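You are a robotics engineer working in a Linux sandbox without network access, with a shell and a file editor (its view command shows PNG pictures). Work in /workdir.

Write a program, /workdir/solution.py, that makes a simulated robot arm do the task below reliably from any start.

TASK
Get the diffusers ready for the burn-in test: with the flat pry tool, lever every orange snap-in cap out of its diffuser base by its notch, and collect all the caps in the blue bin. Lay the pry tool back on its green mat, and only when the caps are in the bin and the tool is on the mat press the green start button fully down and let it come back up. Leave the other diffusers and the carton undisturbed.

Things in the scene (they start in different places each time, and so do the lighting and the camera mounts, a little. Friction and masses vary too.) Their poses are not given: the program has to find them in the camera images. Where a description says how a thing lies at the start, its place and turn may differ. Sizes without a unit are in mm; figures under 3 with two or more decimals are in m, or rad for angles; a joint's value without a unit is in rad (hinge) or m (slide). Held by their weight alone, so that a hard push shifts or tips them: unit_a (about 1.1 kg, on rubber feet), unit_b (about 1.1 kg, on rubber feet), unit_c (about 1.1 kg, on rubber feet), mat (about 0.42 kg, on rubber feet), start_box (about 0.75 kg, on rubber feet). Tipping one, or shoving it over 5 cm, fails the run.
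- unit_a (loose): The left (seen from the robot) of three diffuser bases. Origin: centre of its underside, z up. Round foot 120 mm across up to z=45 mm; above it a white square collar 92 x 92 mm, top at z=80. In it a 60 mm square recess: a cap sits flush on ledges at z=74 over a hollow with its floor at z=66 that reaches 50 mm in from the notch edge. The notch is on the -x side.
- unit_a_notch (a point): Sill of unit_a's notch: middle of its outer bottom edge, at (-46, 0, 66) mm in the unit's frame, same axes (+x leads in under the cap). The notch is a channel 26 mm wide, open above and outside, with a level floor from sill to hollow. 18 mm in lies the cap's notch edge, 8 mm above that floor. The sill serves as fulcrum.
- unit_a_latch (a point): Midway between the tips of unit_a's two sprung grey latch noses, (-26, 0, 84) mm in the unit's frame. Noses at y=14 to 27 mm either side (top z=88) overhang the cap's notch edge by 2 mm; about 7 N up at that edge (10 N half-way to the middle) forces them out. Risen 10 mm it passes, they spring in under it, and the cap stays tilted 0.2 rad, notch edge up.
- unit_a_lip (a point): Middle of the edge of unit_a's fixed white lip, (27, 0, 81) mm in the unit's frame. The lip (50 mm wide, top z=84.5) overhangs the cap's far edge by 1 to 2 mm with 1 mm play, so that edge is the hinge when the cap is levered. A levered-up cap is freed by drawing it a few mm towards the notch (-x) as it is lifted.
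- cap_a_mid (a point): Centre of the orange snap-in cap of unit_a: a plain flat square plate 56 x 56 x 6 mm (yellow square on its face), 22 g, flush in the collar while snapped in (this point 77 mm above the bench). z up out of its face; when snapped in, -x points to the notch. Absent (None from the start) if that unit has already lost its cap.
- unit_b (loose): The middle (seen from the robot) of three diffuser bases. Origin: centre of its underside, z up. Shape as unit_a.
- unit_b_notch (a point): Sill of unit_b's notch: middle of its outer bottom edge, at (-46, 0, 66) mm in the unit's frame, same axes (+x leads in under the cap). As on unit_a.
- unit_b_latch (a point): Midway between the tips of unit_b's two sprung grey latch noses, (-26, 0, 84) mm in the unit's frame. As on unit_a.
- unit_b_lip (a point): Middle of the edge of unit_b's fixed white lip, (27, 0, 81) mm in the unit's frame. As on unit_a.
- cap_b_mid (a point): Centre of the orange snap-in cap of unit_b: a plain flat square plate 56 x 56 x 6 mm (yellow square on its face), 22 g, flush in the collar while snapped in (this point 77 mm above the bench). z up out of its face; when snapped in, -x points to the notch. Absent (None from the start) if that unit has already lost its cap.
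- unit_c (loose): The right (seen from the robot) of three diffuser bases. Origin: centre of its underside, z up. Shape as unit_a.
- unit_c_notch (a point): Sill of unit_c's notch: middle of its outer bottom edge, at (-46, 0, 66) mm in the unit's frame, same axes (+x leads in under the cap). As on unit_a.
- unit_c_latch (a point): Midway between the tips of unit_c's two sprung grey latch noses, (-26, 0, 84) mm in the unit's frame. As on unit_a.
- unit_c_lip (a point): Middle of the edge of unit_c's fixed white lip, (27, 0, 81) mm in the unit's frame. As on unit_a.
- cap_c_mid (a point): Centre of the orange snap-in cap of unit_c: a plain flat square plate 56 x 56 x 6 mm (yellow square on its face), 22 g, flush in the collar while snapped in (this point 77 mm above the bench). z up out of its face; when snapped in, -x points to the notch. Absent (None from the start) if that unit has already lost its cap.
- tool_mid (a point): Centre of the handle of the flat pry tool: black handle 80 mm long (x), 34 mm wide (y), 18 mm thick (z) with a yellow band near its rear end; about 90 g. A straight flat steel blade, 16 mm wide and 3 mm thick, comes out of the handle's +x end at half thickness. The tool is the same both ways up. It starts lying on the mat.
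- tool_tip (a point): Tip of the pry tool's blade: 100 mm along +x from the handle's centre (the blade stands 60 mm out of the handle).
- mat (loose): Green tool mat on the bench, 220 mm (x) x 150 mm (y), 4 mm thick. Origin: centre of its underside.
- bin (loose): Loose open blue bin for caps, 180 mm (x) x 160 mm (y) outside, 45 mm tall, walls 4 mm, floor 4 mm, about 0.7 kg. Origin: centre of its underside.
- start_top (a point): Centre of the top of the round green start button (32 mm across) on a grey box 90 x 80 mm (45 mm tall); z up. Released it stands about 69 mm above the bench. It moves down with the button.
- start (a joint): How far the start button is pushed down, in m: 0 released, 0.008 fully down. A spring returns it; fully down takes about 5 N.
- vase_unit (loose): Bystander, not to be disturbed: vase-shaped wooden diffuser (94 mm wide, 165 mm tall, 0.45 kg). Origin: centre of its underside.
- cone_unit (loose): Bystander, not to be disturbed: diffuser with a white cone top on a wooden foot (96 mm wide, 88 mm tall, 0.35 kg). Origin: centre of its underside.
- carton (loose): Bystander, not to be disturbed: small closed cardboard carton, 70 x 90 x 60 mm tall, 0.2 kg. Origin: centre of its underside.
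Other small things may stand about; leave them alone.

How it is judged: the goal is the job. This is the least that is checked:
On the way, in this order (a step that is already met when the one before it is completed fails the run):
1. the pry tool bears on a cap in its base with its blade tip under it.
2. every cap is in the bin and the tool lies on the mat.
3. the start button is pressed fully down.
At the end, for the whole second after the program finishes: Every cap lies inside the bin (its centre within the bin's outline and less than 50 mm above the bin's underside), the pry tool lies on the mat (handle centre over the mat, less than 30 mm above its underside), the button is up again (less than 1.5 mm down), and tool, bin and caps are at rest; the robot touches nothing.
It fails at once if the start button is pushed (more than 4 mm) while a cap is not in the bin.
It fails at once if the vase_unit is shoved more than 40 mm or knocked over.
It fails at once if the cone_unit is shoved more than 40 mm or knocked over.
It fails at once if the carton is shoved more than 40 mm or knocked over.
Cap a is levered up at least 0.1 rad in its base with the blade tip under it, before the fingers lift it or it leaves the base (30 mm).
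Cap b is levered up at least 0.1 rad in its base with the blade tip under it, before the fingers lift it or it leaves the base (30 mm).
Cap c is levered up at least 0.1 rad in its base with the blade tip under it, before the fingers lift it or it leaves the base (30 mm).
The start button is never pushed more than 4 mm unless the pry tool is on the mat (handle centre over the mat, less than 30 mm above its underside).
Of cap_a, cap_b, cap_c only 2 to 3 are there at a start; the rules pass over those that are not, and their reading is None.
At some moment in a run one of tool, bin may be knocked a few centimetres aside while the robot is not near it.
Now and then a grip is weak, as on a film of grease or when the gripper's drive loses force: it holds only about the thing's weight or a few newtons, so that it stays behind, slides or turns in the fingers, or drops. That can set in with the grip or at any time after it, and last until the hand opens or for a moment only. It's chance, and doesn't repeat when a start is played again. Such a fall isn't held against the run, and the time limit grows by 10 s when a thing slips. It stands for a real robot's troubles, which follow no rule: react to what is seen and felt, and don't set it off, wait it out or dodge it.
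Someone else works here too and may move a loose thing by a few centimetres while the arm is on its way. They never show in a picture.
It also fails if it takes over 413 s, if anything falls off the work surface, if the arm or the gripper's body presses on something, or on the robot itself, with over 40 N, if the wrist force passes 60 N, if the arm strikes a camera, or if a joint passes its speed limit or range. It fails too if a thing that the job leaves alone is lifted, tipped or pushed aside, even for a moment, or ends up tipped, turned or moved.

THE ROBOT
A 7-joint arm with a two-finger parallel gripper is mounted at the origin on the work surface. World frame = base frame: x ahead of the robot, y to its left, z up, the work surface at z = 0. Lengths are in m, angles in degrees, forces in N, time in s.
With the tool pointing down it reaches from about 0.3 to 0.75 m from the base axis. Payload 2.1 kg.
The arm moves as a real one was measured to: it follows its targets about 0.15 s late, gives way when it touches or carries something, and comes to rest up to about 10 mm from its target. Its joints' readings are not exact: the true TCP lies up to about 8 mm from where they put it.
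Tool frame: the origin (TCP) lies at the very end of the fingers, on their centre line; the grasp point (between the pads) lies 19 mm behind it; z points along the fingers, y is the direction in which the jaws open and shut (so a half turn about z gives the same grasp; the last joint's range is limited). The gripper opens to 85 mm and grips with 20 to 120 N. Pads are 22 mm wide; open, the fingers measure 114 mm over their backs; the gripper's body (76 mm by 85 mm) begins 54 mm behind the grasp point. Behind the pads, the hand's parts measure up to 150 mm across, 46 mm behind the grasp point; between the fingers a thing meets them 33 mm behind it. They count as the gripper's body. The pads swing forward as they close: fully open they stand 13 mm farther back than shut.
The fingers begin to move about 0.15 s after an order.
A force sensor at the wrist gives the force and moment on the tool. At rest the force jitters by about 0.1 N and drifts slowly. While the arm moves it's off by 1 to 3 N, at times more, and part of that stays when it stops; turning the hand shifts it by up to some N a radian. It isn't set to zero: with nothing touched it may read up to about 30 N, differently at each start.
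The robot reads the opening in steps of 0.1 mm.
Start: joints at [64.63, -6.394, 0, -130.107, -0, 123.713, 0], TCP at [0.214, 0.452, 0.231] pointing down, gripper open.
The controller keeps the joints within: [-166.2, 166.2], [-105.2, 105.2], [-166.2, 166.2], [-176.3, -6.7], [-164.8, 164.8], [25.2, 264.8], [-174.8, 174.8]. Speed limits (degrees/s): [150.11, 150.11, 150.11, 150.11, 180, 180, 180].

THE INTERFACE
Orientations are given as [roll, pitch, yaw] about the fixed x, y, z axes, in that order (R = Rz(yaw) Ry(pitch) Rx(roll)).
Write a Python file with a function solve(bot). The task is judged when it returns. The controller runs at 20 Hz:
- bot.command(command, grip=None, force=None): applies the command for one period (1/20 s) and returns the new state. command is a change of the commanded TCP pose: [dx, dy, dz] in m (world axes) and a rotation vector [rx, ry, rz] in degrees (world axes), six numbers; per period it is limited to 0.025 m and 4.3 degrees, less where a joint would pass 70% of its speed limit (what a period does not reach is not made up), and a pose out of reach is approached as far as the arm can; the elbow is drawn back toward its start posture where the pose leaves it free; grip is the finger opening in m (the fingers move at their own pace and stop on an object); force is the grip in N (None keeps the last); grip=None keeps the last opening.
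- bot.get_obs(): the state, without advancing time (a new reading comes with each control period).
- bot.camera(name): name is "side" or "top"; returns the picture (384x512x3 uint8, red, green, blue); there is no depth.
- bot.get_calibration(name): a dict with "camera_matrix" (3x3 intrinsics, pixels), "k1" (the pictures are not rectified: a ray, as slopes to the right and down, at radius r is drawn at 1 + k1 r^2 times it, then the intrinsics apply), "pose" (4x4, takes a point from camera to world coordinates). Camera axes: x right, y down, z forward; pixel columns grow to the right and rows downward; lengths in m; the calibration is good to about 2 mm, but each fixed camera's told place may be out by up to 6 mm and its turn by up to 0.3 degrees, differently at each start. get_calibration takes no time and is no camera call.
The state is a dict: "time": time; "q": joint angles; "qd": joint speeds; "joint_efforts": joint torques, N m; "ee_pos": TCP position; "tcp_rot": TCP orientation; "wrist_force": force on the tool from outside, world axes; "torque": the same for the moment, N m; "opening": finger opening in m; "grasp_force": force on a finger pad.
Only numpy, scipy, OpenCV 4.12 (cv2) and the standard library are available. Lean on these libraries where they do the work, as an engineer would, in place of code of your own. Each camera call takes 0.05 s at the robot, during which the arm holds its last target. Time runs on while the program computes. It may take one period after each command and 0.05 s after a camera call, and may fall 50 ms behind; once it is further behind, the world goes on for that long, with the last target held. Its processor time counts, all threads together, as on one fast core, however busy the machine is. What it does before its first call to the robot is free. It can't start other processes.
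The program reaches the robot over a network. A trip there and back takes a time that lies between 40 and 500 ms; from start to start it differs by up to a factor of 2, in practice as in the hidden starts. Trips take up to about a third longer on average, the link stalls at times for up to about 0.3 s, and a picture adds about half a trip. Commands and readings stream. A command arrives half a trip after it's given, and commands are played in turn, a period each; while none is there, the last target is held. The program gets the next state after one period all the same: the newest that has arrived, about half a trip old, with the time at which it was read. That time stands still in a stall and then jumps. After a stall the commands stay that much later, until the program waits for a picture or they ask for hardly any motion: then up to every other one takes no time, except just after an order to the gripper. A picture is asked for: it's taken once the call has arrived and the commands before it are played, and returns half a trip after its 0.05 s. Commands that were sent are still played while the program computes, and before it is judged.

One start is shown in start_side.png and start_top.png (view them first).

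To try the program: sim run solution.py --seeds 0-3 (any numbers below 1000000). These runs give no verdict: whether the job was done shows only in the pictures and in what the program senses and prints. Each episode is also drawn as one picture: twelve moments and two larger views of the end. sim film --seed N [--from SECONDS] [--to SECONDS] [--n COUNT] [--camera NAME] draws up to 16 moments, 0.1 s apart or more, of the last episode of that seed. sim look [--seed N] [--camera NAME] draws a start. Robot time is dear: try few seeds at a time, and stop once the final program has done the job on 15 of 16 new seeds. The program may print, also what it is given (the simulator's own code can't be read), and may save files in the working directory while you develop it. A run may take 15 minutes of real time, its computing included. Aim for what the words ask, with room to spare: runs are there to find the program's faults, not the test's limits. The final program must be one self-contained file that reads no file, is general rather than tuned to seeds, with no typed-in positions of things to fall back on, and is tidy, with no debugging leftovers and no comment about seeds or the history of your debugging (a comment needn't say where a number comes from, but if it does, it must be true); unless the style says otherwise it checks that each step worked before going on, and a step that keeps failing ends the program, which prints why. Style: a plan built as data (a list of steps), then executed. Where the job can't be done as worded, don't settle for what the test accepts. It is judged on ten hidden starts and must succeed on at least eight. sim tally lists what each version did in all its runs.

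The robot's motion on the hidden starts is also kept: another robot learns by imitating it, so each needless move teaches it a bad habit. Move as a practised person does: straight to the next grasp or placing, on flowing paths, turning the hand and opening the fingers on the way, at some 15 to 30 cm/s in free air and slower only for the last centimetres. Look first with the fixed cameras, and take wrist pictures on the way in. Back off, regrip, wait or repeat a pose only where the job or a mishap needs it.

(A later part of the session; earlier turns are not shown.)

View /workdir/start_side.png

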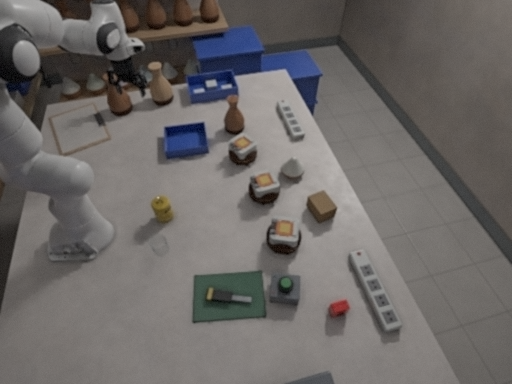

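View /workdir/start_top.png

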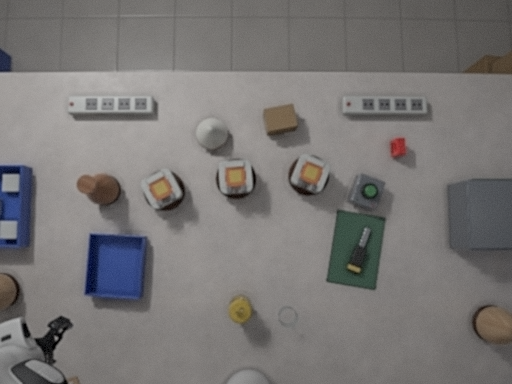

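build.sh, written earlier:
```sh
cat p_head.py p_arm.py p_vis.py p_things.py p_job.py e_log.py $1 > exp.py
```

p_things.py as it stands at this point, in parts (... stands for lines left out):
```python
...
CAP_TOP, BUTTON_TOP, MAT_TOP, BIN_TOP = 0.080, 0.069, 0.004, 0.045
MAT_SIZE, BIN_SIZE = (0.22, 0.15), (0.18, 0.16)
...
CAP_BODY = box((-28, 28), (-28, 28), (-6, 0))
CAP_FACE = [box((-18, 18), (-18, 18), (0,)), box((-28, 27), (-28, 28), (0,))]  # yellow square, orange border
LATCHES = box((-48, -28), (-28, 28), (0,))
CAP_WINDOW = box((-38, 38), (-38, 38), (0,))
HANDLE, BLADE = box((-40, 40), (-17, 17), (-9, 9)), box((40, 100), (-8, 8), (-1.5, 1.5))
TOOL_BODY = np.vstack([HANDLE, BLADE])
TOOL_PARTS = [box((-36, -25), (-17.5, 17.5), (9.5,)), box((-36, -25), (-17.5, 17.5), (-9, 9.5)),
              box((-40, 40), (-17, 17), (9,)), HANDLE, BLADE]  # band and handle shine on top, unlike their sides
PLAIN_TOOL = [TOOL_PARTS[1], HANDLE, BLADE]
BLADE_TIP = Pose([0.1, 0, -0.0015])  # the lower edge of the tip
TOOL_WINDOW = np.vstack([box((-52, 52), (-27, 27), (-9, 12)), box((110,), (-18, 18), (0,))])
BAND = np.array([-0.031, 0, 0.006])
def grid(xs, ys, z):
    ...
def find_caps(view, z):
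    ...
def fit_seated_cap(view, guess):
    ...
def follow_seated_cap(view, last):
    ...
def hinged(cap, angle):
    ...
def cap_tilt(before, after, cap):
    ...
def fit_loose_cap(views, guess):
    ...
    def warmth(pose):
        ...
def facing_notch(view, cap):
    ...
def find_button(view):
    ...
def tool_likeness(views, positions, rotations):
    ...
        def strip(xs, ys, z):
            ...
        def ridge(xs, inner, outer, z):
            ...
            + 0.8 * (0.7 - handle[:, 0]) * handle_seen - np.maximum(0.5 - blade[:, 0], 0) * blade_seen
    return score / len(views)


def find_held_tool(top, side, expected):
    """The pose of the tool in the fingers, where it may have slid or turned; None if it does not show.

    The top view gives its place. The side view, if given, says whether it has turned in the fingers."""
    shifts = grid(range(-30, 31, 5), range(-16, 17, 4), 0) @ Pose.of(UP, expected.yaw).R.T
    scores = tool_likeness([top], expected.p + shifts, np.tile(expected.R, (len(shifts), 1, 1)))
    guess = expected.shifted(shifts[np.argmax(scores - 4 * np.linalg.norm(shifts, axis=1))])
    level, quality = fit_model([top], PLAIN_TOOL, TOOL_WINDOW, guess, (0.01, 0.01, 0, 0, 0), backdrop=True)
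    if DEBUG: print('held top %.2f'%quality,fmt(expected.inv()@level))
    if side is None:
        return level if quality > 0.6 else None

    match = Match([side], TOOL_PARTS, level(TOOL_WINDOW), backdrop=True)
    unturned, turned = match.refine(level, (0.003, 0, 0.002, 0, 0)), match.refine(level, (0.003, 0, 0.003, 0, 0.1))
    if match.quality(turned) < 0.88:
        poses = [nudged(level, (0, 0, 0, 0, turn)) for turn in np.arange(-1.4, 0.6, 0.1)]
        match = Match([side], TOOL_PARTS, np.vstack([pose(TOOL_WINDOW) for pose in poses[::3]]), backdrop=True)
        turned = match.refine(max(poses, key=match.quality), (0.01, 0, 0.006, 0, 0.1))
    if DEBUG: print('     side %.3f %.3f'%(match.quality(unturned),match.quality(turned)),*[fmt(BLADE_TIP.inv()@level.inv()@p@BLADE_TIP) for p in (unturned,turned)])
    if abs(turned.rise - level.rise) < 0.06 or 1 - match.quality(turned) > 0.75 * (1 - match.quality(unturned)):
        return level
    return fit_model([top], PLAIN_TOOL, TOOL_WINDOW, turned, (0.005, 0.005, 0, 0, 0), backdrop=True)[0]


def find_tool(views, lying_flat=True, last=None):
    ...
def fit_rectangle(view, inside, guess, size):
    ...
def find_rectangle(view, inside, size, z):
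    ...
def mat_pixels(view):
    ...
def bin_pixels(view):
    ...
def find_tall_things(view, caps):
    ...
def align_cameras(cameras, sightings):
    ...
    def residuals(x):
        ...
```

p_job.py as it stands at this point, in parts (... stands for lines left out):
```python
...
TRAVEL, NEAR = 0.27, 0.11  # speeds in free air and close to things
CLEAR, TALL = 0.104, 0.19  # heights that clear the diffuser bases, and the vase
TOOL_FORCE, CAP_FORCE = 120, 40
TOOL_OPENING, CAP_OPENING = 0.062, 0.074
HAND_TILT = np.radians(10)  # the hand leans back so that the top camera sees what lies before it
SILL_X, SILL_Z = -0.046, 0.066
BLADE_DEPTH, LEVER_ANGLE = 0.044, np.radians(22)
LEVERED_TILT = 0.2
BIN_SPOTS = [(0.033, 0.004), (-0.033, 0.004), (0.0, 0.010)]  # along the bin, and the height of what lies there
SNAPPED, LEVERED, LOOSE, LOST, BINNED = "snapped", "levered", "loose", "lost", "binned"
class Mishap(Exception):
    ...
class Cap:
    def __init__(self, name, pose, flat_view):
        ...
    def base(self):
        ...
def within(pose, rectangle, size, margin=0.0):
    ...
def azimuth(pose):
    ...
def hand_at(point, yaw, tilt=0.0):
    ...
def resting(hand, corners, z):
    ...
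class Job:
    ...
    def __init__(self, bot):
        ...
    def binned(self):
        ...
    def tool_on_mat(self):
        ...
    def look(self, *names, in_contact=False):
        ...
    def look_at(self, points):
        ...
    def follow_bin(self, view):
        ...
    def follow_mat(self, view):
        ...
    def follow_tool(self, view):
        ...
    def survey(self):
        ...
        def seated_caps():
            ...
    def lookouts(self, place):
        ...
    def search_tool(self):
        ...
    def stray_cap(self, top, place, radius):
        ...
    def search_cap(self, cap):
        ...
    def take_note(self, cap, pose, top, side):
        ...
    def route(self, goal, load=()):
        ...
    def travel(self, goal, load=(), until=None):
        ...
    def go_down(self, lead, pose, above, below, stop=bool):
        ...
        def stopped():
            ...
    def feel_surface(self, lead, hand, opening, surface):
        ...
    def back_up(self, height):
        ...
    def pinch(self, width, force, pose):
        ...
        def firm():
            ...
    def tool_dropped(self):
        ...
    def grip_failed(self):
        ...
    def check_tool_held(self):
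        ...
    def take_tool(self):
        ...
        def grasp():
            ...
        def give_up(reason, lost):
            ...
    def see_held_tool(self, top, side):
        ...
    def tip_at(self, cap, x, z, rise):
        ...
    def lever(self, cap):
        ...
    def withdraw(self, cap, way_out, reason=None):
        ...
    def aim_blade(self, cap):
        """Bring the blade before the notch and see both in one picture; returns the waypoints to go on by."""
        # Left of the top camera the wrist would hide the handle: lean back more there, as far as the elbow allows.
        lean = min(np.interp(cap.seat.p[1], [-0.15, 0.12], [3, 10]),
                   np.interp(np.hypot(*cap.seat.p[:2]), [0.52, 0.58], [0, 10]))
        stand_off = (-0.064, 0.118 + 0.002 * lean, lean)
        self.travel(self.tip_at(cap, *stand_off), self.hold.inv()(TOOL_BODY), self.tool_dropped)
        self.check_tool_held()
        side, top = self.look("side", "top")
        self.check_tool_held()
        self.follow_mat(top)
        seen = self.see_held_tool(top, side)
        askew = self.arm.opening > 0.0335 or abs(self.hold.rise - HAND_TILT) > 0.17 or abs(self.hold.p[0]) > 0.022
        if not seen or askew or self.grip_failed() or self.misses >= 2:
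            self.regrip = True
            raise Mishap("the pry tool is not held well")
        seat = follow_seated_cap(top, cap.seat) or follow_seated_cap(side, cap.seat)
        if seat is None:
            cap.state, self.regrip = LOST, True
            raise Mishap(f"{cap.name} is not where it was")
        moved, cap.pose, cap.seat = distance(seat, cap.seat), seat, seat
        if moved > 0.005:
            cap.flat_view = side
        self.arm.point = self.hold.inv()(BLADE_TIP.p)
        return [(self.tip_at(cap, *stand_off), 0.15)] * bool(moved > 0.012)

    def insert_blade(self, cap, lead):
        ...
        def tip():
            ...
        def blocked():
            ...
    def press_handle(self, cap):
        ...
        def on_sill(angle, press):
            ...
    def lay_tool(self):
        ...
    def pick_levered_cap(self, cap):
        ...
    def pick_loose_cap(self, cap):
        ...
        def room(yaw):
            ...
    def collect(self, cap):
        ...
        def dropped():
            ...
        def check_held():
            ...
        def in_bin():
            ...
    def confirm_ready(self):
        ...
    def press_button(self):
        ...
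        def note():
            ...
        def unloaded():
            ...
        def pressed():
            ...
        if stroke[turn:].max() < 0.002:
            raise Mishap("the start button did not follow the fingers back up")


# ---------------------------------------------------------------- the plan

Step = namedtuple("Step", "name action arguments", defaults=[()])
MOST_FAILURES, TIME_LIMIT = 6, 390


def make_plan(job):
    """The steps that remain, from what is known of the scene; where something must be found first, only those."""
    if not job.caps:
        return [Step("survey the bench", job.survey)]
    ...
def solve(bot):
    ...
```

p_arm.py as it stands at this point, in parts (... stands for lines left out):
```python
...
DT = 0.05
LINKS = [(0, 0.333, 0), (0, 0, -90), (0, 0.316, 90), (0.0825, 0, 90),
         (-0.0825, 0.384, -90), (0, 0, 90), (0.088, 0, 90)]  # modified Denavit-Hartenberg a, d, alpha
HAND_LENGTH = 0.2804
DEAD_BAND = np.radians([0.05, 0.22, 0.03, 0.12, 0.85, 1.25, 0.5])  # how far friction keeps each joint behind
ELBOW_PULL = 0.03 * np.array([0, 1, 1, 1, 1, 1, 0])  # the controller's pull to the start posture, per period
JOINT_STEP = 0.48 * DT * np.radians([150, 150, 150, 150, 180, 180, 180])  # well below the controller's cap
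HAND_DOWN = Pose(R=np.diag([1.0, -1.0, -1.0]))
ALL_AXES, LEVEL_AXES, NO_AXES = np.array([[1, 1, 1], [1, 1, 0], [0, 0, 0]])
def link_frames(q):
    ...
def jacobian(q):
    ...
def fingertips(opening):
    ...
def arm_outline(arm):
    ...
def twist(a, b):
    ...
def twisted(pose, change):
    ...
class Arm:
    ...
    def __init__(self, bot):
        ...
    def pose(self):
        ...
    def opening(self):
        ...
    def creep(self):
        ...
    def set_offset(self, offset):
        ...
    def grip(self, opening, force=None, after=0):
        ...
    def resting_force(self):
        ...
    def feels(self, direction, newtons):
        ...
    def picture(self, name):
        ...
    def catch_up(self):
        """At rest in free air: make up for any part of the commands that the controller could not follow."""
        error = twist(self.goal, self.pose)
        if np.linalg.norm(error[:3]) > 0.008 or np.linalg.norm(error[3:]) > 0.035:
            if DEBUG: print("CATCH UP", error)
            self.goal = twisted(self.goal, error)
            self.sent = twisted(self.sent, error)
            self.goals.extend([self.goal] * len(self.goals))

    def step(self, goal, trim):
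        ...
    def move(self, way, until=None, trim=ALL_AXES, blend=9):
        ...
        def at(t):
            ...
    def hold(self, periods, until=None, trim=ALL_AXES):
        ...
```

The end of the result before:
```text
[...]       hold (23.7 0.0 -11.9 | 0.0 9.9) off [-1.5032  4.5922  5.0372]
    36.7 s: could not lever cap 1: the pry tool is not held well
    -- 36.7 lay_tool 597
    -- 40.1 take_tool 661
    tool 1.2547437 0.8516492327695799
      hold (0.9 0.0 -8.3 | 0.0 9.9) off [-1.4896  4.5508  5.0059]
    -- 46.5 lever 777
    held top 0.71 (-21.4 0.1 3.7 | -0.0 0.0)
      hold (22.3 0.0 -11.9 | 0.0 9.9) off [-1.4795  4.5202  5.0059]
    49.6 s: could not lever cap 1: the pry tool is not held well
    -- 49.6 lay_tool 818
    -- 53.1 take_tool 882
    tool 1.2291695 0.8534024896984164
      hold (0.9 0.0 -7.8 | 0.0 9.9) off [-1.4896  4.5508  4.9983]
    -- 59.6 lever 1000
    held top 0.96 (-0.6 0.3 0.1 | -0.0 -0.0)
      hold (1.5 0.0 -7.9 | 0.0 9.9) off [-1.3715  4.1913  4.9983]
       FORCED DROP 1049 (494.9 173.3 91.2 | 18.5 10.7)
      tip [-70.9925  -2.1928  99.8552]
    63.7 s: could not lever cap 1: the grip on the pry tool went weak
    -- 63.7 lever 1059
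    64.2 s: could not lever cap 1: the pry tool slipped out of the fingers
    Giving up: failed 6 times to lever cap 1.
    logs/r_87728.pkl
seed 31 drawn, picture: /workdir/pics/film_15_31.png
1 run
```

```bash
cd /workdir && cat t14.py; cat > t23.py <<'E'
exec(open('rep.py').read())
DEBUG=True
V=views(load(sys.argv[1]));T=[]
hold=hand_at([.001,0,-.008],0,np.radians(10))
for a,b in zip(V,V[1:]):
    if a.tag==b.tag and a.tag.startswith('lever') and b.name=='top':
        e=b.arm.pose@hold.inv();p=find_held_tool(b,a,e)
        T+=[draw(b,e,PLAIN_TOOL),draw(b,p,PLAIN_TOOL)]
sheet(T)
E
python3 t23.py logs/r_87728.pkl
```

View /workdir/v2.png

```text
exec(open('rep.py').read());DEBUG=True
T=[]
for f in sys.argv[1:]:
  f,*n=f.split(':');V=views(load(f));T0=[]
  for k in range(len(V)-1):
   if V[k].tag.startswith('lever') and V[k].name=='side' and V[k+1].name=='top' and V[k].tag==V[k+1].tag:
    t=time.time();hold=hand_at([.001,0,-.0065],0,np.radians(9.8));e=V[k+1].arm.pose@hold.inv();p=find_held_tool(V[k+1],V[k],e);print(V[k].tag,fmt(p and e.inv()@p),round(time.time()-t,2))
    T0.append([draw(v,x,TOOL_PARTS[1:2]+[HANDLE,BLADE] if j else [],h=30,k=7) for j,x in enumerate((e,p or e)) for v in V[k:k+2]])
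  T+=sum([T0[int(i)] for i in n] if n else T0,[])
sheet(T)
held top 0.96 (-0.5 -4.3 0.1 | 0.0 0.0)
     side 0.900 0.902 (-1.8 0.0 0.8 | 0.0 -0.0) (-1.7 0.0 0.2 | 0.0 -1.2)
held top 0.73 (-22.8 0.4 3.9 | 0.0 0.0)
     side 0.889 0.634 (15.7 0.0 -6.1 | -0.0 -0.0) (-3.4 0.0 -35.2 | -0.0 -15.6)
held top 0.75 (-22.7 -0.0 3.8 | -0.0 0.0)
     side 0.895 0.654 (15.1 -0.0 -5.8 | -0.0 -0.0) (-4.0 0.0 -35.0 | 0.0 -15.7)
held top 0.73 (-22.8 0.1 3.9 | -0.0 0.0)
     side 0.889 0.653 (14.9 0.0 -5.9 | 0.0 0.0) (-4.5 0.0 -35.5 | 0.0 -16.5)
held top 0.73 (-21.5 -0.0 3.6 | -0.0 -0.0)
     side 0.910 0.927 (15.4 -0.0 -5.9 | 0.0 -0.0) (18.0 0.0 -5.1 | 0.0 1.7)
```

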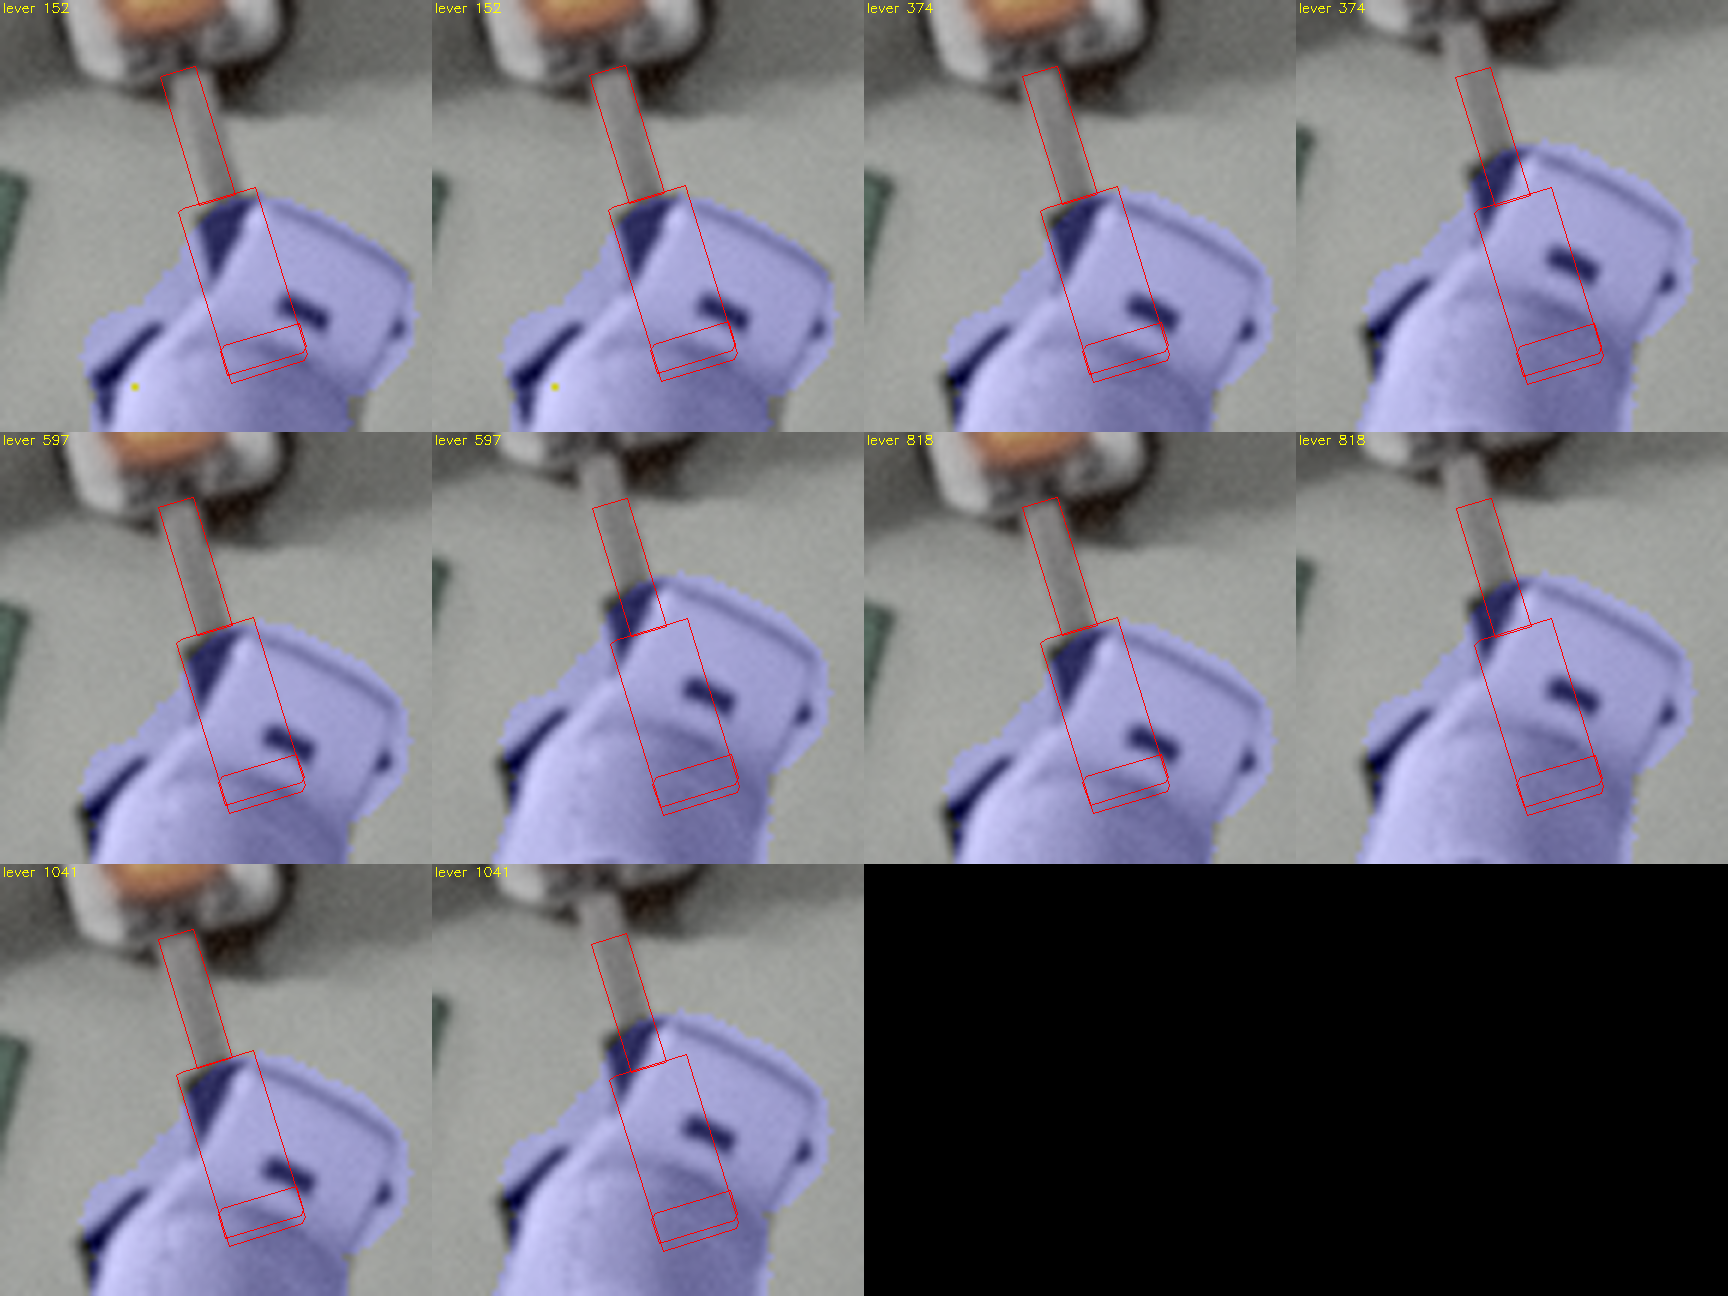

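```bash
cd /workdir && python3 - <<'E'
s=open('p_things.py').read()
a=s.index("    shifts = grid(range(-30, 31, 5)");b=s.index("    if DEBUG: print('held top")
s=s[:a]+'''    def from_above(guess):
        return fit_model([top], PLAIN_TOOL, TOOL_WINDOW, guess, (0.01, 0.01, 0, 0, 0), backdrop=True)

    level, quality = from_above(expected)
    if quality < 0.85:
        poses = [nudged(expected, (*shift, 0, 0)) for shift in grid(range(-30, 31, 10), range(-15, 16, 5), 0)]
        match = Match([top], PLAIN_TOOL, np.vstack([pose(TOOL_WINDOW) for pose in poses[::6]]), backdrop=True)
        level, quality = max((level, quality), from_above(max(poses, key=match.quality)),
                             key=lambda fit: match.quality(fit[0]))
'''+s[b:]
s=s.replace('''    if side is None:
        return level if quality > 0.6 else None

''','''    if quality < 0.5:
        return None

''')
s=s.replace("The top view gives its place. The side view, if given, says whether","The top view gives its place. The side view says whether")
s=s.replace("    return fit_model([top], PLAIN_TOOL, TOOL_WINDOW, turned, (0.005, 0.005, 0, 0, 0), backdrop=True)[0]","    return from_above(turned)[0]")
open('p_things.py','w').write(s)
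E
cat > t24.py <<'E'
exec(open('rep.py').read())
import os
T=[]
rng=np.random.default_rng(0)
for f in sorted(glob.glob('logs/r_*.pkl'),key=os.path.getmtime):
  try: V=views(load(f))
  except Exception as e: print(f,e);continue
  hold=hand_at([.001,0,-.008],0,np.radians(10))
  for a,b in zip(V,V[1:]):
    if a.tag==b.tag and a.tag.startswith('lever') and b.name=='top':
        e=b.arm.pose@hold.inv();t0=time.time();p=find_held_tool(b,a,e);t0=time.time()-t0
        q=p and fit_model([b],PLAIN_TOOL,TOOL_WINDOW,p,(.001,.001,0,0,0),True)[1]
        errs=[]
        for sh in [(.012,.008),(-.012,-.008),(-.02,.006),(.02,-.006)]:
            r=find_held_tool(b,a,nudged(e,(*sh,0,0,0)))
            errs.append(r and p and ((p.inv()@r).p[:2]*1000).round(0).tolist()+[round(np.degrees((p.inv()@r).rise))])
        print(f[5:],a.tag,fmt(p and e.inv()@p),q and round(q,2),round(t0,2),errs)
E
python3 t24.py
```

```text
r_52332.pkl lever 150 (-2.5 -2.7 0.4 | 0.0 -0.0) 0.96 0.25 [[0.0, -0.0, 0], [-0.0, 0.0, 0], [-1.0, -0.0, 0], [0.0, 0.0, 0]]
r_52332.pkl lever 331 (-2.2 1.1 0.3 | -0.0 0.0) 0.96 0.05 [[0.0, 0.0, 0], [-0.0, 0.0, 0], [-0.0, -0.0, 0], [0.0, 0.0, 0]]
r_52332.pkl lever 510 (-1.4 -0.4 0.1 | -0.0 -0.0) 0.91 0.15 [[0.0, -0.0, 0], [-0.0, -0.0, 0], [-0.0, -0.0, 0], [0.0, 0.0, 0]]
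r_95767.pkl lever 140 (-1.9 -4.6 0.3 | -0.0 -0.0) 0.94 0.05 [[0.0, -1.0, 0], [-0.0, 0.0, 0], [-1.0, -1.0, 0], [0.0, 0.0, 0]]
r_95767.pkl lever 327 (-2.9 1.3 0.2 | 0.0 -0.0) 0.94 0.06 [[0.0, -0.0, 0], [0.0, 0.0, 0], [-0.0, -0.0, 0], [0.0, 0.0, 0]]
r_95767.pkl lever 547 (-1.4 -2.4 0.1 | 0.0 0.0) 0.96 0.07 [[-0.0, -0.0, 0], [-0.0, -0.0, 0], [-0.0, 0.0, 0], [0.0, 0.0, 0]]
r_32849.pkl lever 147 (-1.1 -2.1 0.2 | -0.0 -0.0) 0.89 0.08 [[0.0, -0.0, 0], [-1.0, -0.0, 0], [-3.0, -0.0, 0], [0.0, -0.0, 0]]
r_32849.pkl lever 318 (-2.8 1.2 0.3 | 0.0 0.0) 0.95 0.05 [[0.0, 0.0, 0], [-0.0, 0.0, 0], [-1.0, -0.0, 0], [0.0, 0.0, 0]]
r_32849.pkl lever 486 (-3.4 -0.5 0.1 | 0.0 -0.0) 0.95 0.18 [[-0.0, -0.0, 0], [0.0, 0.0, 0], [-0.0, -0.0, 0], [0.0, -0.0, 0]]
r_56731.pkl lever 195 (-2.3 1.5 0.2 | -0.0 -0.0) 0.95 0.08 [[0.0, -0.0, 0], [-1.0, -0.0, 0], [-1.0, -0.0, 0], [0.0, -0.0, 0]]
r_56731.pkl lever 365 (2.3 -1.0 -0.4 | 0.0 -0.0) 0.88 0.05 [[0.0, -0.0, 0], [-1.0, -0.0, 0], [-6.0, -0.0, 0], [0.0, 0.0, 0]]
r_15432.pkl lever 184 (-2.2 3.9 0.1 | 0.0 0.0) 0.9 0.06 [[0.0, 0.0, 0], [-0.0, -0.0, 0], [-0.0, -1.0, 0], [0.0, 0.0, 0]]
r_15432.pkl lever 239 (-1.8 -0.0 0.1 | 0.0 0.0) 0.9 0.06 [[0.0, 0.0, 0], [-1.0, -1.0, 0], [-0.0, -0.0, 0], [0.0, 0.0, 0]]
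r_15432.pkl lever 389 (-2.1 -2.2 0.2 | 0.0 -0.0) 0.96 0.11 [[0.0, -0.0, 0], [-1.0, -0.0, 0], [-1.0, -0.0, 0], [0.0, 0.0, 0]]
r_15432.pkl lever 545 (0.4 -1.4 -0.1 | 0.0 -0.0) 0.96 0.08 [[0.0, -0.0, 0], [1.0, 0.0, 0], [-6.0, -0.0, 0], [-0.0, 0.0, 0]]
r_1118.pkl lever 151 (-0.5 -3.6 0.1 | 0.0 0.0) 0.89 0.22 [[0.0, -0.0, 0], [-0.0, -0.0, 0], [0.0, -0.0, 0], [0.0, -0.0, 0]]
r_1118.pkl lever 327 (-7.5 11.9 1.0 | -0.0 0.0) 0.97 0.11 [[-14.0, 3.0, 25], [-12.0, -13.0, 0], [-29.0, -2.0, -77], [44.0, -26.0, 0]]
r_1118.pkl lever 720 (-1.3 -2.8 0.1 | 0.0 -0.0) 0.95 0.06 [[0.0, -0.0, 0], [-0.0, 0.0, 0], [-0.0, 0.0, 0], [0.0, 0.0, 0]]
r_1118.pkl lever 898 (-0.9 1.6 0.0 | 0.0 -0.0) 0.93 0.12 [[0.0, -0.0, 0], [-0.0, 0.0, 0], [0.0, 0.0, 0], [0.0, 0.0, 0]]
r_87728.pkl lever 152 (-0.5 -4.3 0.1 | 0.0 0.0) 0.96 0.06 [[-0.0, -0.0, 0], [-0.0, -0.0, 0], [0.0, -0.0, 0], [0.0, -0.0, 0]]
r_87728.pkl lever 374 (0.1 0.7 -0.0 | 0.0 0.0) 0.96 0.04 [[0.0, -0.0, 0], [-0.0, -0.0, 0], [0.0, 0.0, 0], [0.0, 0.0, 0]]
r_87728.pkl lever 597 (-0.6 0.4 0.1 | -0.0 0.0) 0.96 0.04 [[0.0, -0.0, 0], [-0.0, -0.0, 0], [0.0, 0.0, 0], [0.0, 0.0, 0]]
r_87728.pkl lever 818 (-0.7 0.5 0.1 | -0.0 0.0) 0.96 0.04 [[0.0, -0.0, 0], [-0.0, -0.0, 0], [0.0, -0.0, 0], [0.0, 0.0, 0]]
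r_87728.pkl lever 1041 (-0.5 0.3 0.1 | -0.0 -0.0) 0.96 0.04 [[0.0, -0.0, 0], [-0.0, -0.0, 0], [-0.0, -0.0, 0], [0.0, 0.0, 0]]
```

```bash
cd /workdir && sed -i 's/MOST_FAILURES, TIME_LIMIT = 6, 390/MOST_FAILURES, TIME_LIMIT = 8, 390/' p_job.py && python3 - <<'E'
s=open('p_job.py').read()
s=s.replace("        stand_off = (-0.064, 0.118 + 0.002 * lean, lean)\n","        stand_off = (-0.064 - 0.012 * (self.failures // 2 % 2), 0.118 + 0.002 * lean, lean)  # varied if it keeps failing\n")
open('p_job.py','w').write(s)
E
sh build.sh hook.py; sim run exp.py --seeds 31 2>&1 | grep -v "side 0"
```

```text
seed 31: ran (91.76 s, 1.37 s of it while the program computed)
  peaks (forces smoothed over 0.04 s; joint_speed as a share of its limit): {'wrist_N': 17.55, 'joint_speed': 0.54}; upsets: ['bin knocked at 35.6 s', 'bin was moved 18 mm at 35.6 s']
  printed:
    -- 0.0 survey 0
    tool 1.2589201 0.8495105635868659
    tool 1.243525 0.8644379631366595
    lag 11 ['(642.9 222.7 80.0 | 18.7 0.0)', '(619.8 -263.4 80.0 | -8.7 0.0)'] tool (429.4 396.7 14.0 | -5.0 0.0) btn (537.4 -405.4 69.0 | 0.0 0.0) mat (453.0 393.2 4.0 | -12.5 0.0) bin (384.5 -381.7 45.0 | 7.6 0.0) [[0.77, -0.13], [0.62, 0.41], [0.25, 0.02]]
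    -- 1.0 take_tool 2
    tool 1.227306 0.8663945235292246
      hold (-0.3 0.0 -7.7 | 0.0 10.2) off [0.     0.     4.7565]
    -- 7.2 lever 107
    held top 0.96 (-2.0 -4.4 0.3 | -0.0 -0.0)
      hold (1.7 0.0 -8.1 | 0.0 10.2) off [-1.3581  4.1462  4.7565]
       FORCED DROP 159 (495.0 172.1 91.4 | 18.5 11.1)
      tip [-71.7309  -2.3391 100.5977]
    11.6 s: could not lever cap 1: the grip on the pry tool went weak
    -- 11.6 lever 169
    12.2 s: could not lever cap 1: the pry tool slipped out of the fingers
    -- 12.2 search_tool 180
    tool 0.85409296 0.6815527421672891
      tool (470.3 177.9 -2.4 | -56.6 -7.5)
    -- 15.4 take_tool 221
    tool 1.2695912 0.8339424452060102
      hold (1.4 0.0 -7.9 | 0.0 9.8) off [-1.3581  4.1462  3.9333]
    -- 22.6 lever 349
    held top 0.98 (-6.1 1.0 1.0 | -0.0 -0.0)
      hold (7.5 0.0 -8.9 | 0.0 9.8) off [-1.0659  3.2408  3.9333]
      tip [-38.2296  -0.5982  68.3553]
      tilt 0.22397484259628728
    -- 32.2 lever 506
    CATCH UP [-0.0058  0.0036 -0.005   0.0018  0.0116 -0.0032]
    held top 0.91 (-0.1 -1.9 0.0 | -0.0 -0.0)
      hold (7.6 0.0 -6.6 | 0.0 9.8) off [-0.7767  5.0877  3.9333]
      tip [-35.6262  -0.4031  65.4335]
      tilt 0.2331969437081957
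    -- 44.1 lay_tool 708
    -- 50.5 collect 837
    CATCH UP [ 0.0117 -0.0045  0.0059  0.0001 -0.0136 -0.0143]
       FORCED DROP 933 (619.8 210.7 97.7 | 16.1 0.1)
    56.9 s: could not put cap 1 in the bin: cap 1 slipped out of the fingers
    -- 56.9 search_cap 953
    CATCH UP [-0.0068 -0.0021 -0.0054 -0.      0.0078  0.0183]
      cap levered (637.8 217.9 86.7 | 17.1 -11.5)
    -- 60.2 collect 998
    tool 1.2110856 0.8228505566621983
    CATCH UP [-0.0017  0.0083  0.0017  0.0052  0.0047 -0.0033]
    -- 70.5 collect 1176
    tool 1.2373279 0.8650709620535281
       FORCED DROP 1292 (352.3 -366.3 102.3 | 3.6 11.4)
    CATCH UP [ 0.0039 -0.0091  0.0016  0.0015 -0.0028 -0.0078]
    79.2 s: could not put cap 2 in the bin: cap 2 slipped out of the fingers
    -- 79.2 search_cap 1328
      cap binned (355.8 -352.3 33.1 | 3.7 -0.0)
    -- 82.9 press_button 1380
    tool 1.2196873 0.8526718461156849
    button 0.0627481096419235 0.007996211631900924 0.007302648928451463 15.599099945453538
    Done after 90.1 s.
    logs/r_87728.pkl
seed 31 drawn, picture: /workdir/pics/film_16_31.png
1 run
```

```bash
cd /workdir && cat > t25.py <<'E'
exec(open('lib.py').read())
for f in sys.argv[1:]:
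    d=load(f);L=d['log'];print(f)
    for tag,c,im,s,i,off in d['pics']:
        if i<5: continue
        P=Pose(s['ee_pos'],Rotation.from_euler('xyz',s['tcp_rot'],degrees=True).as_matrix());G=Pose(L[i-1][1],L[i-1][2])
        e=twist(G,P);v=jacobian(np.radians(s['q']))@np.radians(s['qd'])
        k=min(i+3,len(L)-1)
        print('  %-14s %-5s'%(tag,c),i,(e[:3]*1000).round(1),'|%.1f|'%(np.linalg.norm(e[:3])*1000),'rot %.3f'%np.linalg.norm(e[3:]),'v',(v[:3]*1000).round(0),'later',((L[k][0]['ee_pos']-P.p)*1000).round(1))
E
python3 t25.py logs/r_87728.pkl logs/r_56731.pkl logs/r_32849.pkl
```

View /workdir/pics/film_16_31.png

```text
logs/r_87728.pkl
  take_tool      top   40 [-0.5  0.2  0.7] |0.9| rot 0.016 v [0. 1. 1.] later [-0.  0.  0.]
  lever          side  151 [ 4.5  1.5 -2.5] |5.3| rot 0.012 v [ 1. -6. -1.] later [ 0.3 -0.9 -0. ]
  lever          top   151 [ 4.8  0.6 -2.5] |5.4| rot 0.012 v [0. 0. 1.] later [-0.  0. -0.]
  search_tool    top   221 [ 0.4 -2.3 -3.1] |3.9| rot 0.008 v [ 1. -0.  0.] later [-0. -0. -0.]
  search_tool    side  221 [ 0.4 -2.4 -3.2] |4.0| rot 0.008 v [0. 0. 1.] later [0. 0. 0.]
  take_tool      top   270 [-0.9  0.7 -0.2] |1.2| rot 0.014 v [3. 3. 3.] later [0. 0. 0.]
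  lever          side  394 [ 5.5  0.6 -1.9] |5.8| rot 0.012 v [-1. -0. -1.] later [0. 0. 0.]
  lever          top   394 [ 5.5  0.6 -1.9] |5.9| rot 0.011 v [ 0. -0.  0.] later [-0.  0. -0.]
  lever          side  506 [-0.6  1.   4.1] |4.2| rot 0.005 v [-0.  0. -0.] later [-0.  0. -0.]
  lever          side  575 [-5.5  4.3 -5. ] |8.5| rot 0.012 v [-1. -2.  0.] later [-0.4 -0.7 -0. ]
  lever          top   575 [-5.8  3.6 -5. ] |8.4| rot 0.012 v [0. 0. 0.] later [-0. -0. -0.]
  lever          side  708 [ 0.2 -1.4  6.4] |6.5| rot 0.022 v [4. 5. 2.] later [ 0.1 -0.   0.1]
  collect        top   880 [11.7 -4.5  5.9] |13.8| rot 0.020 v [-4. 14.  0.] later [-0.4  1.1  0. ]
  search_cap     top   998 [-6.6 -2.3 -5.6] |8.9| rot 0.019 v [ 2. -2.  1.] later [-0.2  0.2  0.1]
  search_cap     side  998 [-6.8 -2.1 -5.4] |9.0| rot 0.020 v [-1.  0. -0.] later [ 0. -0. -0.]
  collect        top   1034 [2.3 1.2 5.1] |5.7| rot 0.011 v [1. 0. 1.] later [0. 0. 0.]
  collect        side  1142 [-1.7  8.3  1.7] |8.6| rot 0.008 v [-2. -6.  1.] later [-0.8 -1.1  0.1]
  collect        top   1214 [-0.9  0.3 -1.1] |1.4| rot 0.020 v [ 0.  2. -1.] later [-0. -0. -0.]
  collect        side  1297 [ 3.9 -9.1  1.6] |10.1| rot 0.008 v [-0. -0. -0.] later [-0. -0. -0.]
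  search_cap     top   1380 [-3.6  2.5 -1.5] |4.6| rot 0.021 v [ 1. -2.  4.] later [0.1 0.7 0.2]
  search_cap     side  1380 [-3.5  3.1 -1.3] |4.9| rot 0.021 v [ 0. -1.  0.] later [ 0. -0.  0.]
  press_button   top   1418 [-1.   3.6  1.9] |4.2| rot 0.019 v [-0.  1. -1.] later [0. 0. 0.]
logs/r_56731.pkl
  take_tool      top   85 [ 0.4  1.1 -0.5] |1.3| rot 0.009 v [ 2. -9.  7.] later [-0.8 -1.1  0.3]
  lever          side  195 [ 3.7 -0.7 -2.7] |4.6| rot 0.012 v [-1. -6.  0.] later [0.  0.2 0. ]
  lever          top   195 [ 3.7 -0.5 -2.7] |4.6| rot 0.012 v [ 0. -0.  1.] later [-0.  -0.1  0. ]
  lever          side  305 [ 2.3 -3.7  5.3] |6.8| rot 0.024 v [-1.  1. -2.] later [-0.   0.1 -0. ]
  lever          side  365 [-0.8 -2.3  1. ] |2.7| rot 0.015 v [ 1. -0.  1.] later [-0.4  1.   0.1]
  lever          top   365 [-1.2 -1.3  1.1] |2.1| rot 0.015 v [ 1. -1.  0.] later [ 0.1 -0.1  0. ]
  lever          side  473 [-0.7  2.5  4.5] |5.2| rot 0.009 v [ 2. -4. -0.] later [ 0.  -0.1 -0. ]
  collect        top   644 [-2.   0.2  0.8] |2.2| rot 0.012 v [ 1. -7. -2.] later [0.3 0.5 0. ]
  collect        side  742 [-2.7 -5.4 -3. ] |6.8| rot 0.014 v [7. 1. 5.] later [-0.6  0.9  0.2]
  collect        top   832 [ 0.2 -1.4 -2.9] |3.2| rot 0.014 v [ 1. -2.  1.] later [-0.   0.1  0. ]
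  collect        top   931 [-1.8 -0.4 -3.1] |3.6| rot 0.017 v [1. 2. 2.] later [ 0.2 -0.1  0. ]
  press_button   top   1047 [-2.   3.1 -2.4] |4.4| rot 0.006 v [14. -2.  9.] later [ 0.6 -0.6 -0.2]
  press_button   side  1049 [-1.4  2.7 -2.5] |3.9| rot 0.003 v [-0.  0. -2.] later [ 0.  -0.3 -0. ]
logs/r_32849.pkl
  take_tool      top   35 [-1.1  0.5  0.9] |1.5| rot 0.015 v [2. 2. 3.] later [-0.   0.1  0.1]
  lever          side  147 [ 2.8  0.3 -2. ] |3.5| rot 0.020 v [1. 0. 0.] later [-0. -0. -0.]
  lever          top   147 [ 2.8  0.3 -2. ] |3.5| rot 0.020 v [-1.  0. -1.] later [-0. -0. -0.]
  lever          side  266 [-0.9 -0.5  4. ] |4.2| rot 0.007 v [-0. -2. -1.] later [ 0.  -0.1 -0. ]
  lever          side  318 [-1.5  0.8  1.3] |2.1| rot 0.012 v [ 1.  7. -2.] later [0.2 0.3 0.1]
  lever          top   318 [-1.2  1.1  1.5] |2.2| rot 0.011 v [ 0. -0.  0.] later [-0.   0.  -0.1]
  lever          side  439 [ 0.4 -0.6  4.4] |4.5| rot 0.017 v [-1.  1. -1.] later [-0.  0. -0.]
  lever          side  486 [ 0.4  1.1 -5.4] |5.5| rot 0.024 v [1. 1. 0.] later [-0. -0. -0.]
  lever          top   486 [ 0.4  1.1 -5.4] |5.5| rot 0.023 v [0. 0. 0.] later [-0.1  0.  -0.1]
  lever          side  610 [-0.1 -3.   3.9] |4.9| rot 0.017 v [ 0. -0. -1.] later [ 0.1  0.1 -0. ]
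  collect        top   775 [ 1.5 -0.9  1.9] |2.6| rot 0.011 v [-4.  1.  0.] later [-0.3 -0.3 -0. ]
  collect        side  878 [-3.5  5.  -4.1] |7.3| rot 0.013 v [-1. -5.  2.] later [-0.7 -1.   0.1]
  collect        top   962 [ 5.4 -0.2  0.6] |5.4| rot 0.015 v [-0.  3. -0.] later [ 0.1  1.1 -0. ]
  collect        side  1054 [-2.9  6.3 -3.2] |7.7| rot 0.013 v [4. 1. 1.] later [-0.7 -0.9  0.1]
  collect        top   1131 [ 2.4 -0.  -0.3] |2.4| rot 0.017 v [-2. -5.  0.] later [-0.  -0.2  0. ]
  collect        side  1211 [-3.6  4.9 -3.9] |7.2| rot 0.015 v [-1. -1.  0.] later [-0. -0.  0.]
  press_button   top   1322 [-1.8 -2.6 -1.6] |3.5| rot 0.008 v [3. 5. 4.] later [ 0.   0.5 -0.2]
  press_button   side  1324 [-1.7 -2.3 -1.8] |3.4| rot 0.009 v [-0.  1. -2.] later [ 0.   0.1 -0. ]
```

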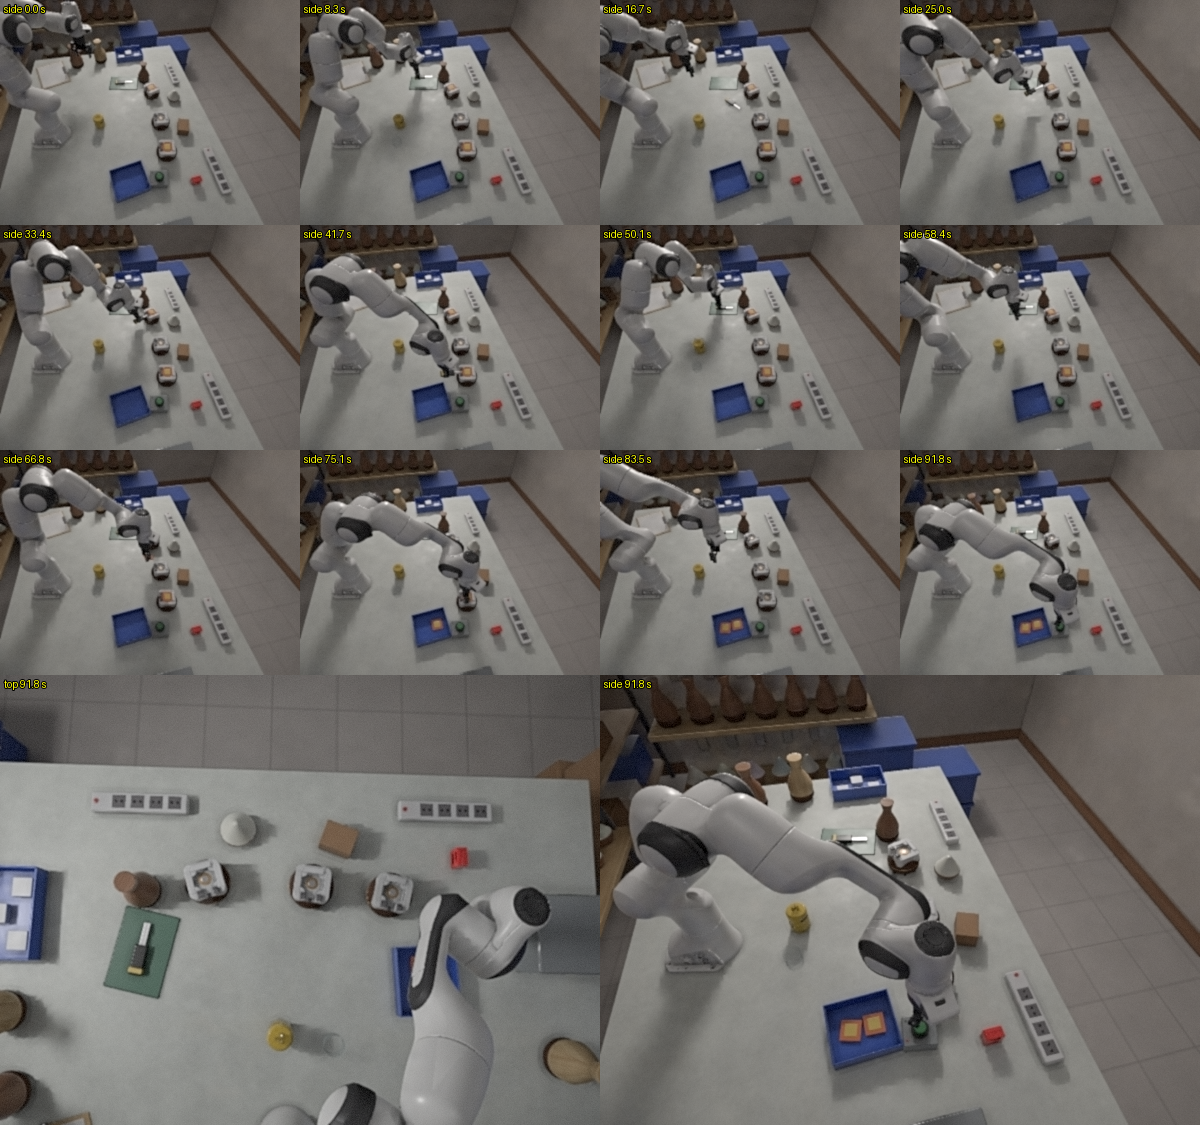

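```bash
cd /workdir && sed -i 's/> 0.008 or np.linalg.norm(error\[3:\]) > 0.035/> 0.014 or np.linalg.norm(error[3:]) > 0.045/' p_arm.py && cat > e_drop.py <<'E'

# development only: forced drops.  DROPS: (method, nth call, periods after its start, extra opening, periods)
_calls=Counter();_due={};_end=set()
def _arm_drop(name):
    def before(s,*a,**k):
        _calls[name]+=1
        for m,n,p,*r in DROPS:
            if m==name and n==_calls[name]: _due[len(LOG['log'])+p]=r or (0.012,6)
    return before
for _m in {d[0] for d in DROPS}:
    if _m.endswith('>'): _wrap(Job,_m[:-1],after=lambda s,r,*a,f=_arm_drop(_m),**k:f(s))
    else: _wrap(Job,_m,before=_arm_drop(_m))
def _dropper(s,goal,trim):
    n=len(LOG['log'])
    if n in _due:
        print('   FORCED',_due[n],n,fmt(s.goal)); s.grip(_due[n][0] if _due[n][0]>0.03 else s.opening+_due[n][0]);_end.add(n+_due[n][1])
    if n in _end: s.grip(0)
_wrap(Arm,'step',before=_dropper)
E
(echo "DROPS=[('press_handle',1,8,0.0338,99999),('press_handle',3,12),('pick_levered_cap>',1,24)]"; cat e_drop.py) > hook.py; sh build.sh hook.py; sim run exp.py --seeds 32 2>&1 | grep -v "side 0"
```

```text
seed 32: ran (137.58 s, 1.87 s of it while the program computed)
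  peaks (forces smoothed over 0.04 s; joint_speed as a share of its limit): {'wrist_N': 16.73, 'joint_speed': 0.5}; upsets: ['bin knocked at 23.0 s']
  printed:
    -- 0.0 survey 0
    tool 1.3180177 0.8940479494026782
    tool 1.1784382 0.8893385834688784
    tool 1.3177778 0.8948042867279205
    lag 12 ['(667.0 82.5 80.0 | 14.1 0.0)', '(557.2 -258.7 80.0 | -25.8 0.0)'] tool (352.5 -403.5 14.0 | 0.1 0.0) btn (525.6 344.0 69.0 | 0.0 0.0) mat (355.1 -414.3 4.0 | -14.8 0.0) bin (373.4 340.3 45.0 | 6.0 0.0) [[0.84, -0.07], [0.56, -0.42], [0.25, 0.03]]
    -- 1.1 take_tool 2
    tool 1.343865 0.8488009635285855
      hold (0.6 0.0 -8.1 | 0.0 10.0) off [0.     0.     4.1769]
    -- 9.6 lever 152
    held top 0.94 (-2.1 3.8 0.1 | 0.0 0.0)
      hold (2.6 0.0 -8.2 | 0.0 10.0) off [-1.6064 -3.4527  4.1769]
      tip [-37.8384   0.7416  66.8127]
       FORCED [0.0338, 99999] 284 (468.1 -215.9 54.1 | -25.7 13.0)
    18.3 s: could not lever cap 2: the grip on the pry tool went weak
    -- 18.3 lever 296
    held top 0.95 (-0.4 -0.7 0.0 | 0.0 -0.0)
      hold (3.0 0.0 -7.4 | 0.0 10.0) off [-1.3049 -2.8269  4.1769]
    21.3 s: could not lever cap 2: the pry tool is not held well
    -- 21.3 lay_tool 332
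    -- 24.8 take_tool 402
    tool 1.1874547 0.8558849479351538
      hold (3.1 0.0 -8.0 | 0.0 10.3) off [-1.3049 -2.8269  4.0938]
    -- 31.9 lever 531
    held top 0.94 (-0.9 -0.5 0.0 | -0.0 -0.0)
      hold (4.0 0.0 -8.1 | 0.0 10.3) off [-1.1114 -2.4102  4.0938]
      tip [-37.7118   0.3865  66.2879]
      tilt 0.12452671832405666
      tilt 0.20110767609276908
    -- 44.2 lever 715
    held top 0.96 (0.2 2.0 -0.0 | 0.0 -0.0)
      hold (3.8 0.0 -7.8 | 0.0 10.3) off [-1.145  -5.3633  4.0938]
      tip [-37.5453  -0.5178  66.5364]
       FORCED (0.012, 6) 867 (573.0 58.1 50.1 | 14.5 16.5)
    53.8 s: could not lever cap 1: the grip on the pry tool went weak
    -- 53.8 lever 879
    held top 0.94 (5.1 1.4 -0.8 | 0.0 0.0)
      hold (-1.3 0.0 -6.4 | 0.0 10.3) off [-0.812  -6.698   4.0938]
      tip [-36.8919  -1.3576  59.5736]
    60.3 s: could not lever cap 1: the blade missed the notch
    -- 60.3 lever 983
    held top 0.96 (-0.6 1.0 0.1 | 0.0 -0.0)
      hold (-1.0 0.0 -21.1 | 0.0 14.0) off [-0.9975 -5.9561  4.0938]
    62.8 s: could not lever cap 1: the pry tool is not held well
    -- 62.8 lay_tool 1008
    -- 67.0 take_tool 1091
    tool 1.1641256 0.8452670692716862
      hold (2.4 0.0 -7.4 | 0.0 10.1) off [-1.3049 -2.8269  4.0852]
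    -- 73.6 lever 1207
    74.7 s: could not lever cap 1: the pry tool slipped out of the fingers
    -- 74.7 take_tool 1229
    tool 1.1922233 0.883372649423977
      hold (2.8 0.0 -8.0 | 0.0 10.2) off [-1.3049 -2.8269  4.1044]
    -- 80.4 lever 1329
    held top 0.95 (-1.1 -0.4 0.2 | 0.0 0.0)
      hold (4.9 0.0 -13.8 | 0.0 16.3) off [-0.9706 -6.1118  4.1044]
      tip [-39.1343   0.3192  73.2908]
      tilt 0.26386242150576833
    -- 90.9 lay_tool 1498
    -- 96.3 collect 1606
    tool 1.2783617 0.8563525218285652
       FORCED (0.012, 6) 1711 (510.0 -159.2 106.8 | -22.9 1.6)
    103.2 s: could not put cap 2 in the bin: cap 2 slipped out of the fingers
    -- 103.2 search_cap 1731
      cap loose (528.5 -106.8 5.3 | -140.1 0.8)
    -- 105.8 collect 1758
    -- 117.0 collect 1969
    tool 1.3251959 0.8910153550010589
    -- 127.8 press_button 2153
    tool 1.3225393 0.8654235667293707
    button 0.06215770421360623 0.008054971483435196 0.005376911523752741 13.349177832412002
    Done after 135.9 s.
    logs/r_18240.pkl
seed 32 drawn, picture: /workdir/pics/film_17_32.png
1 run
```

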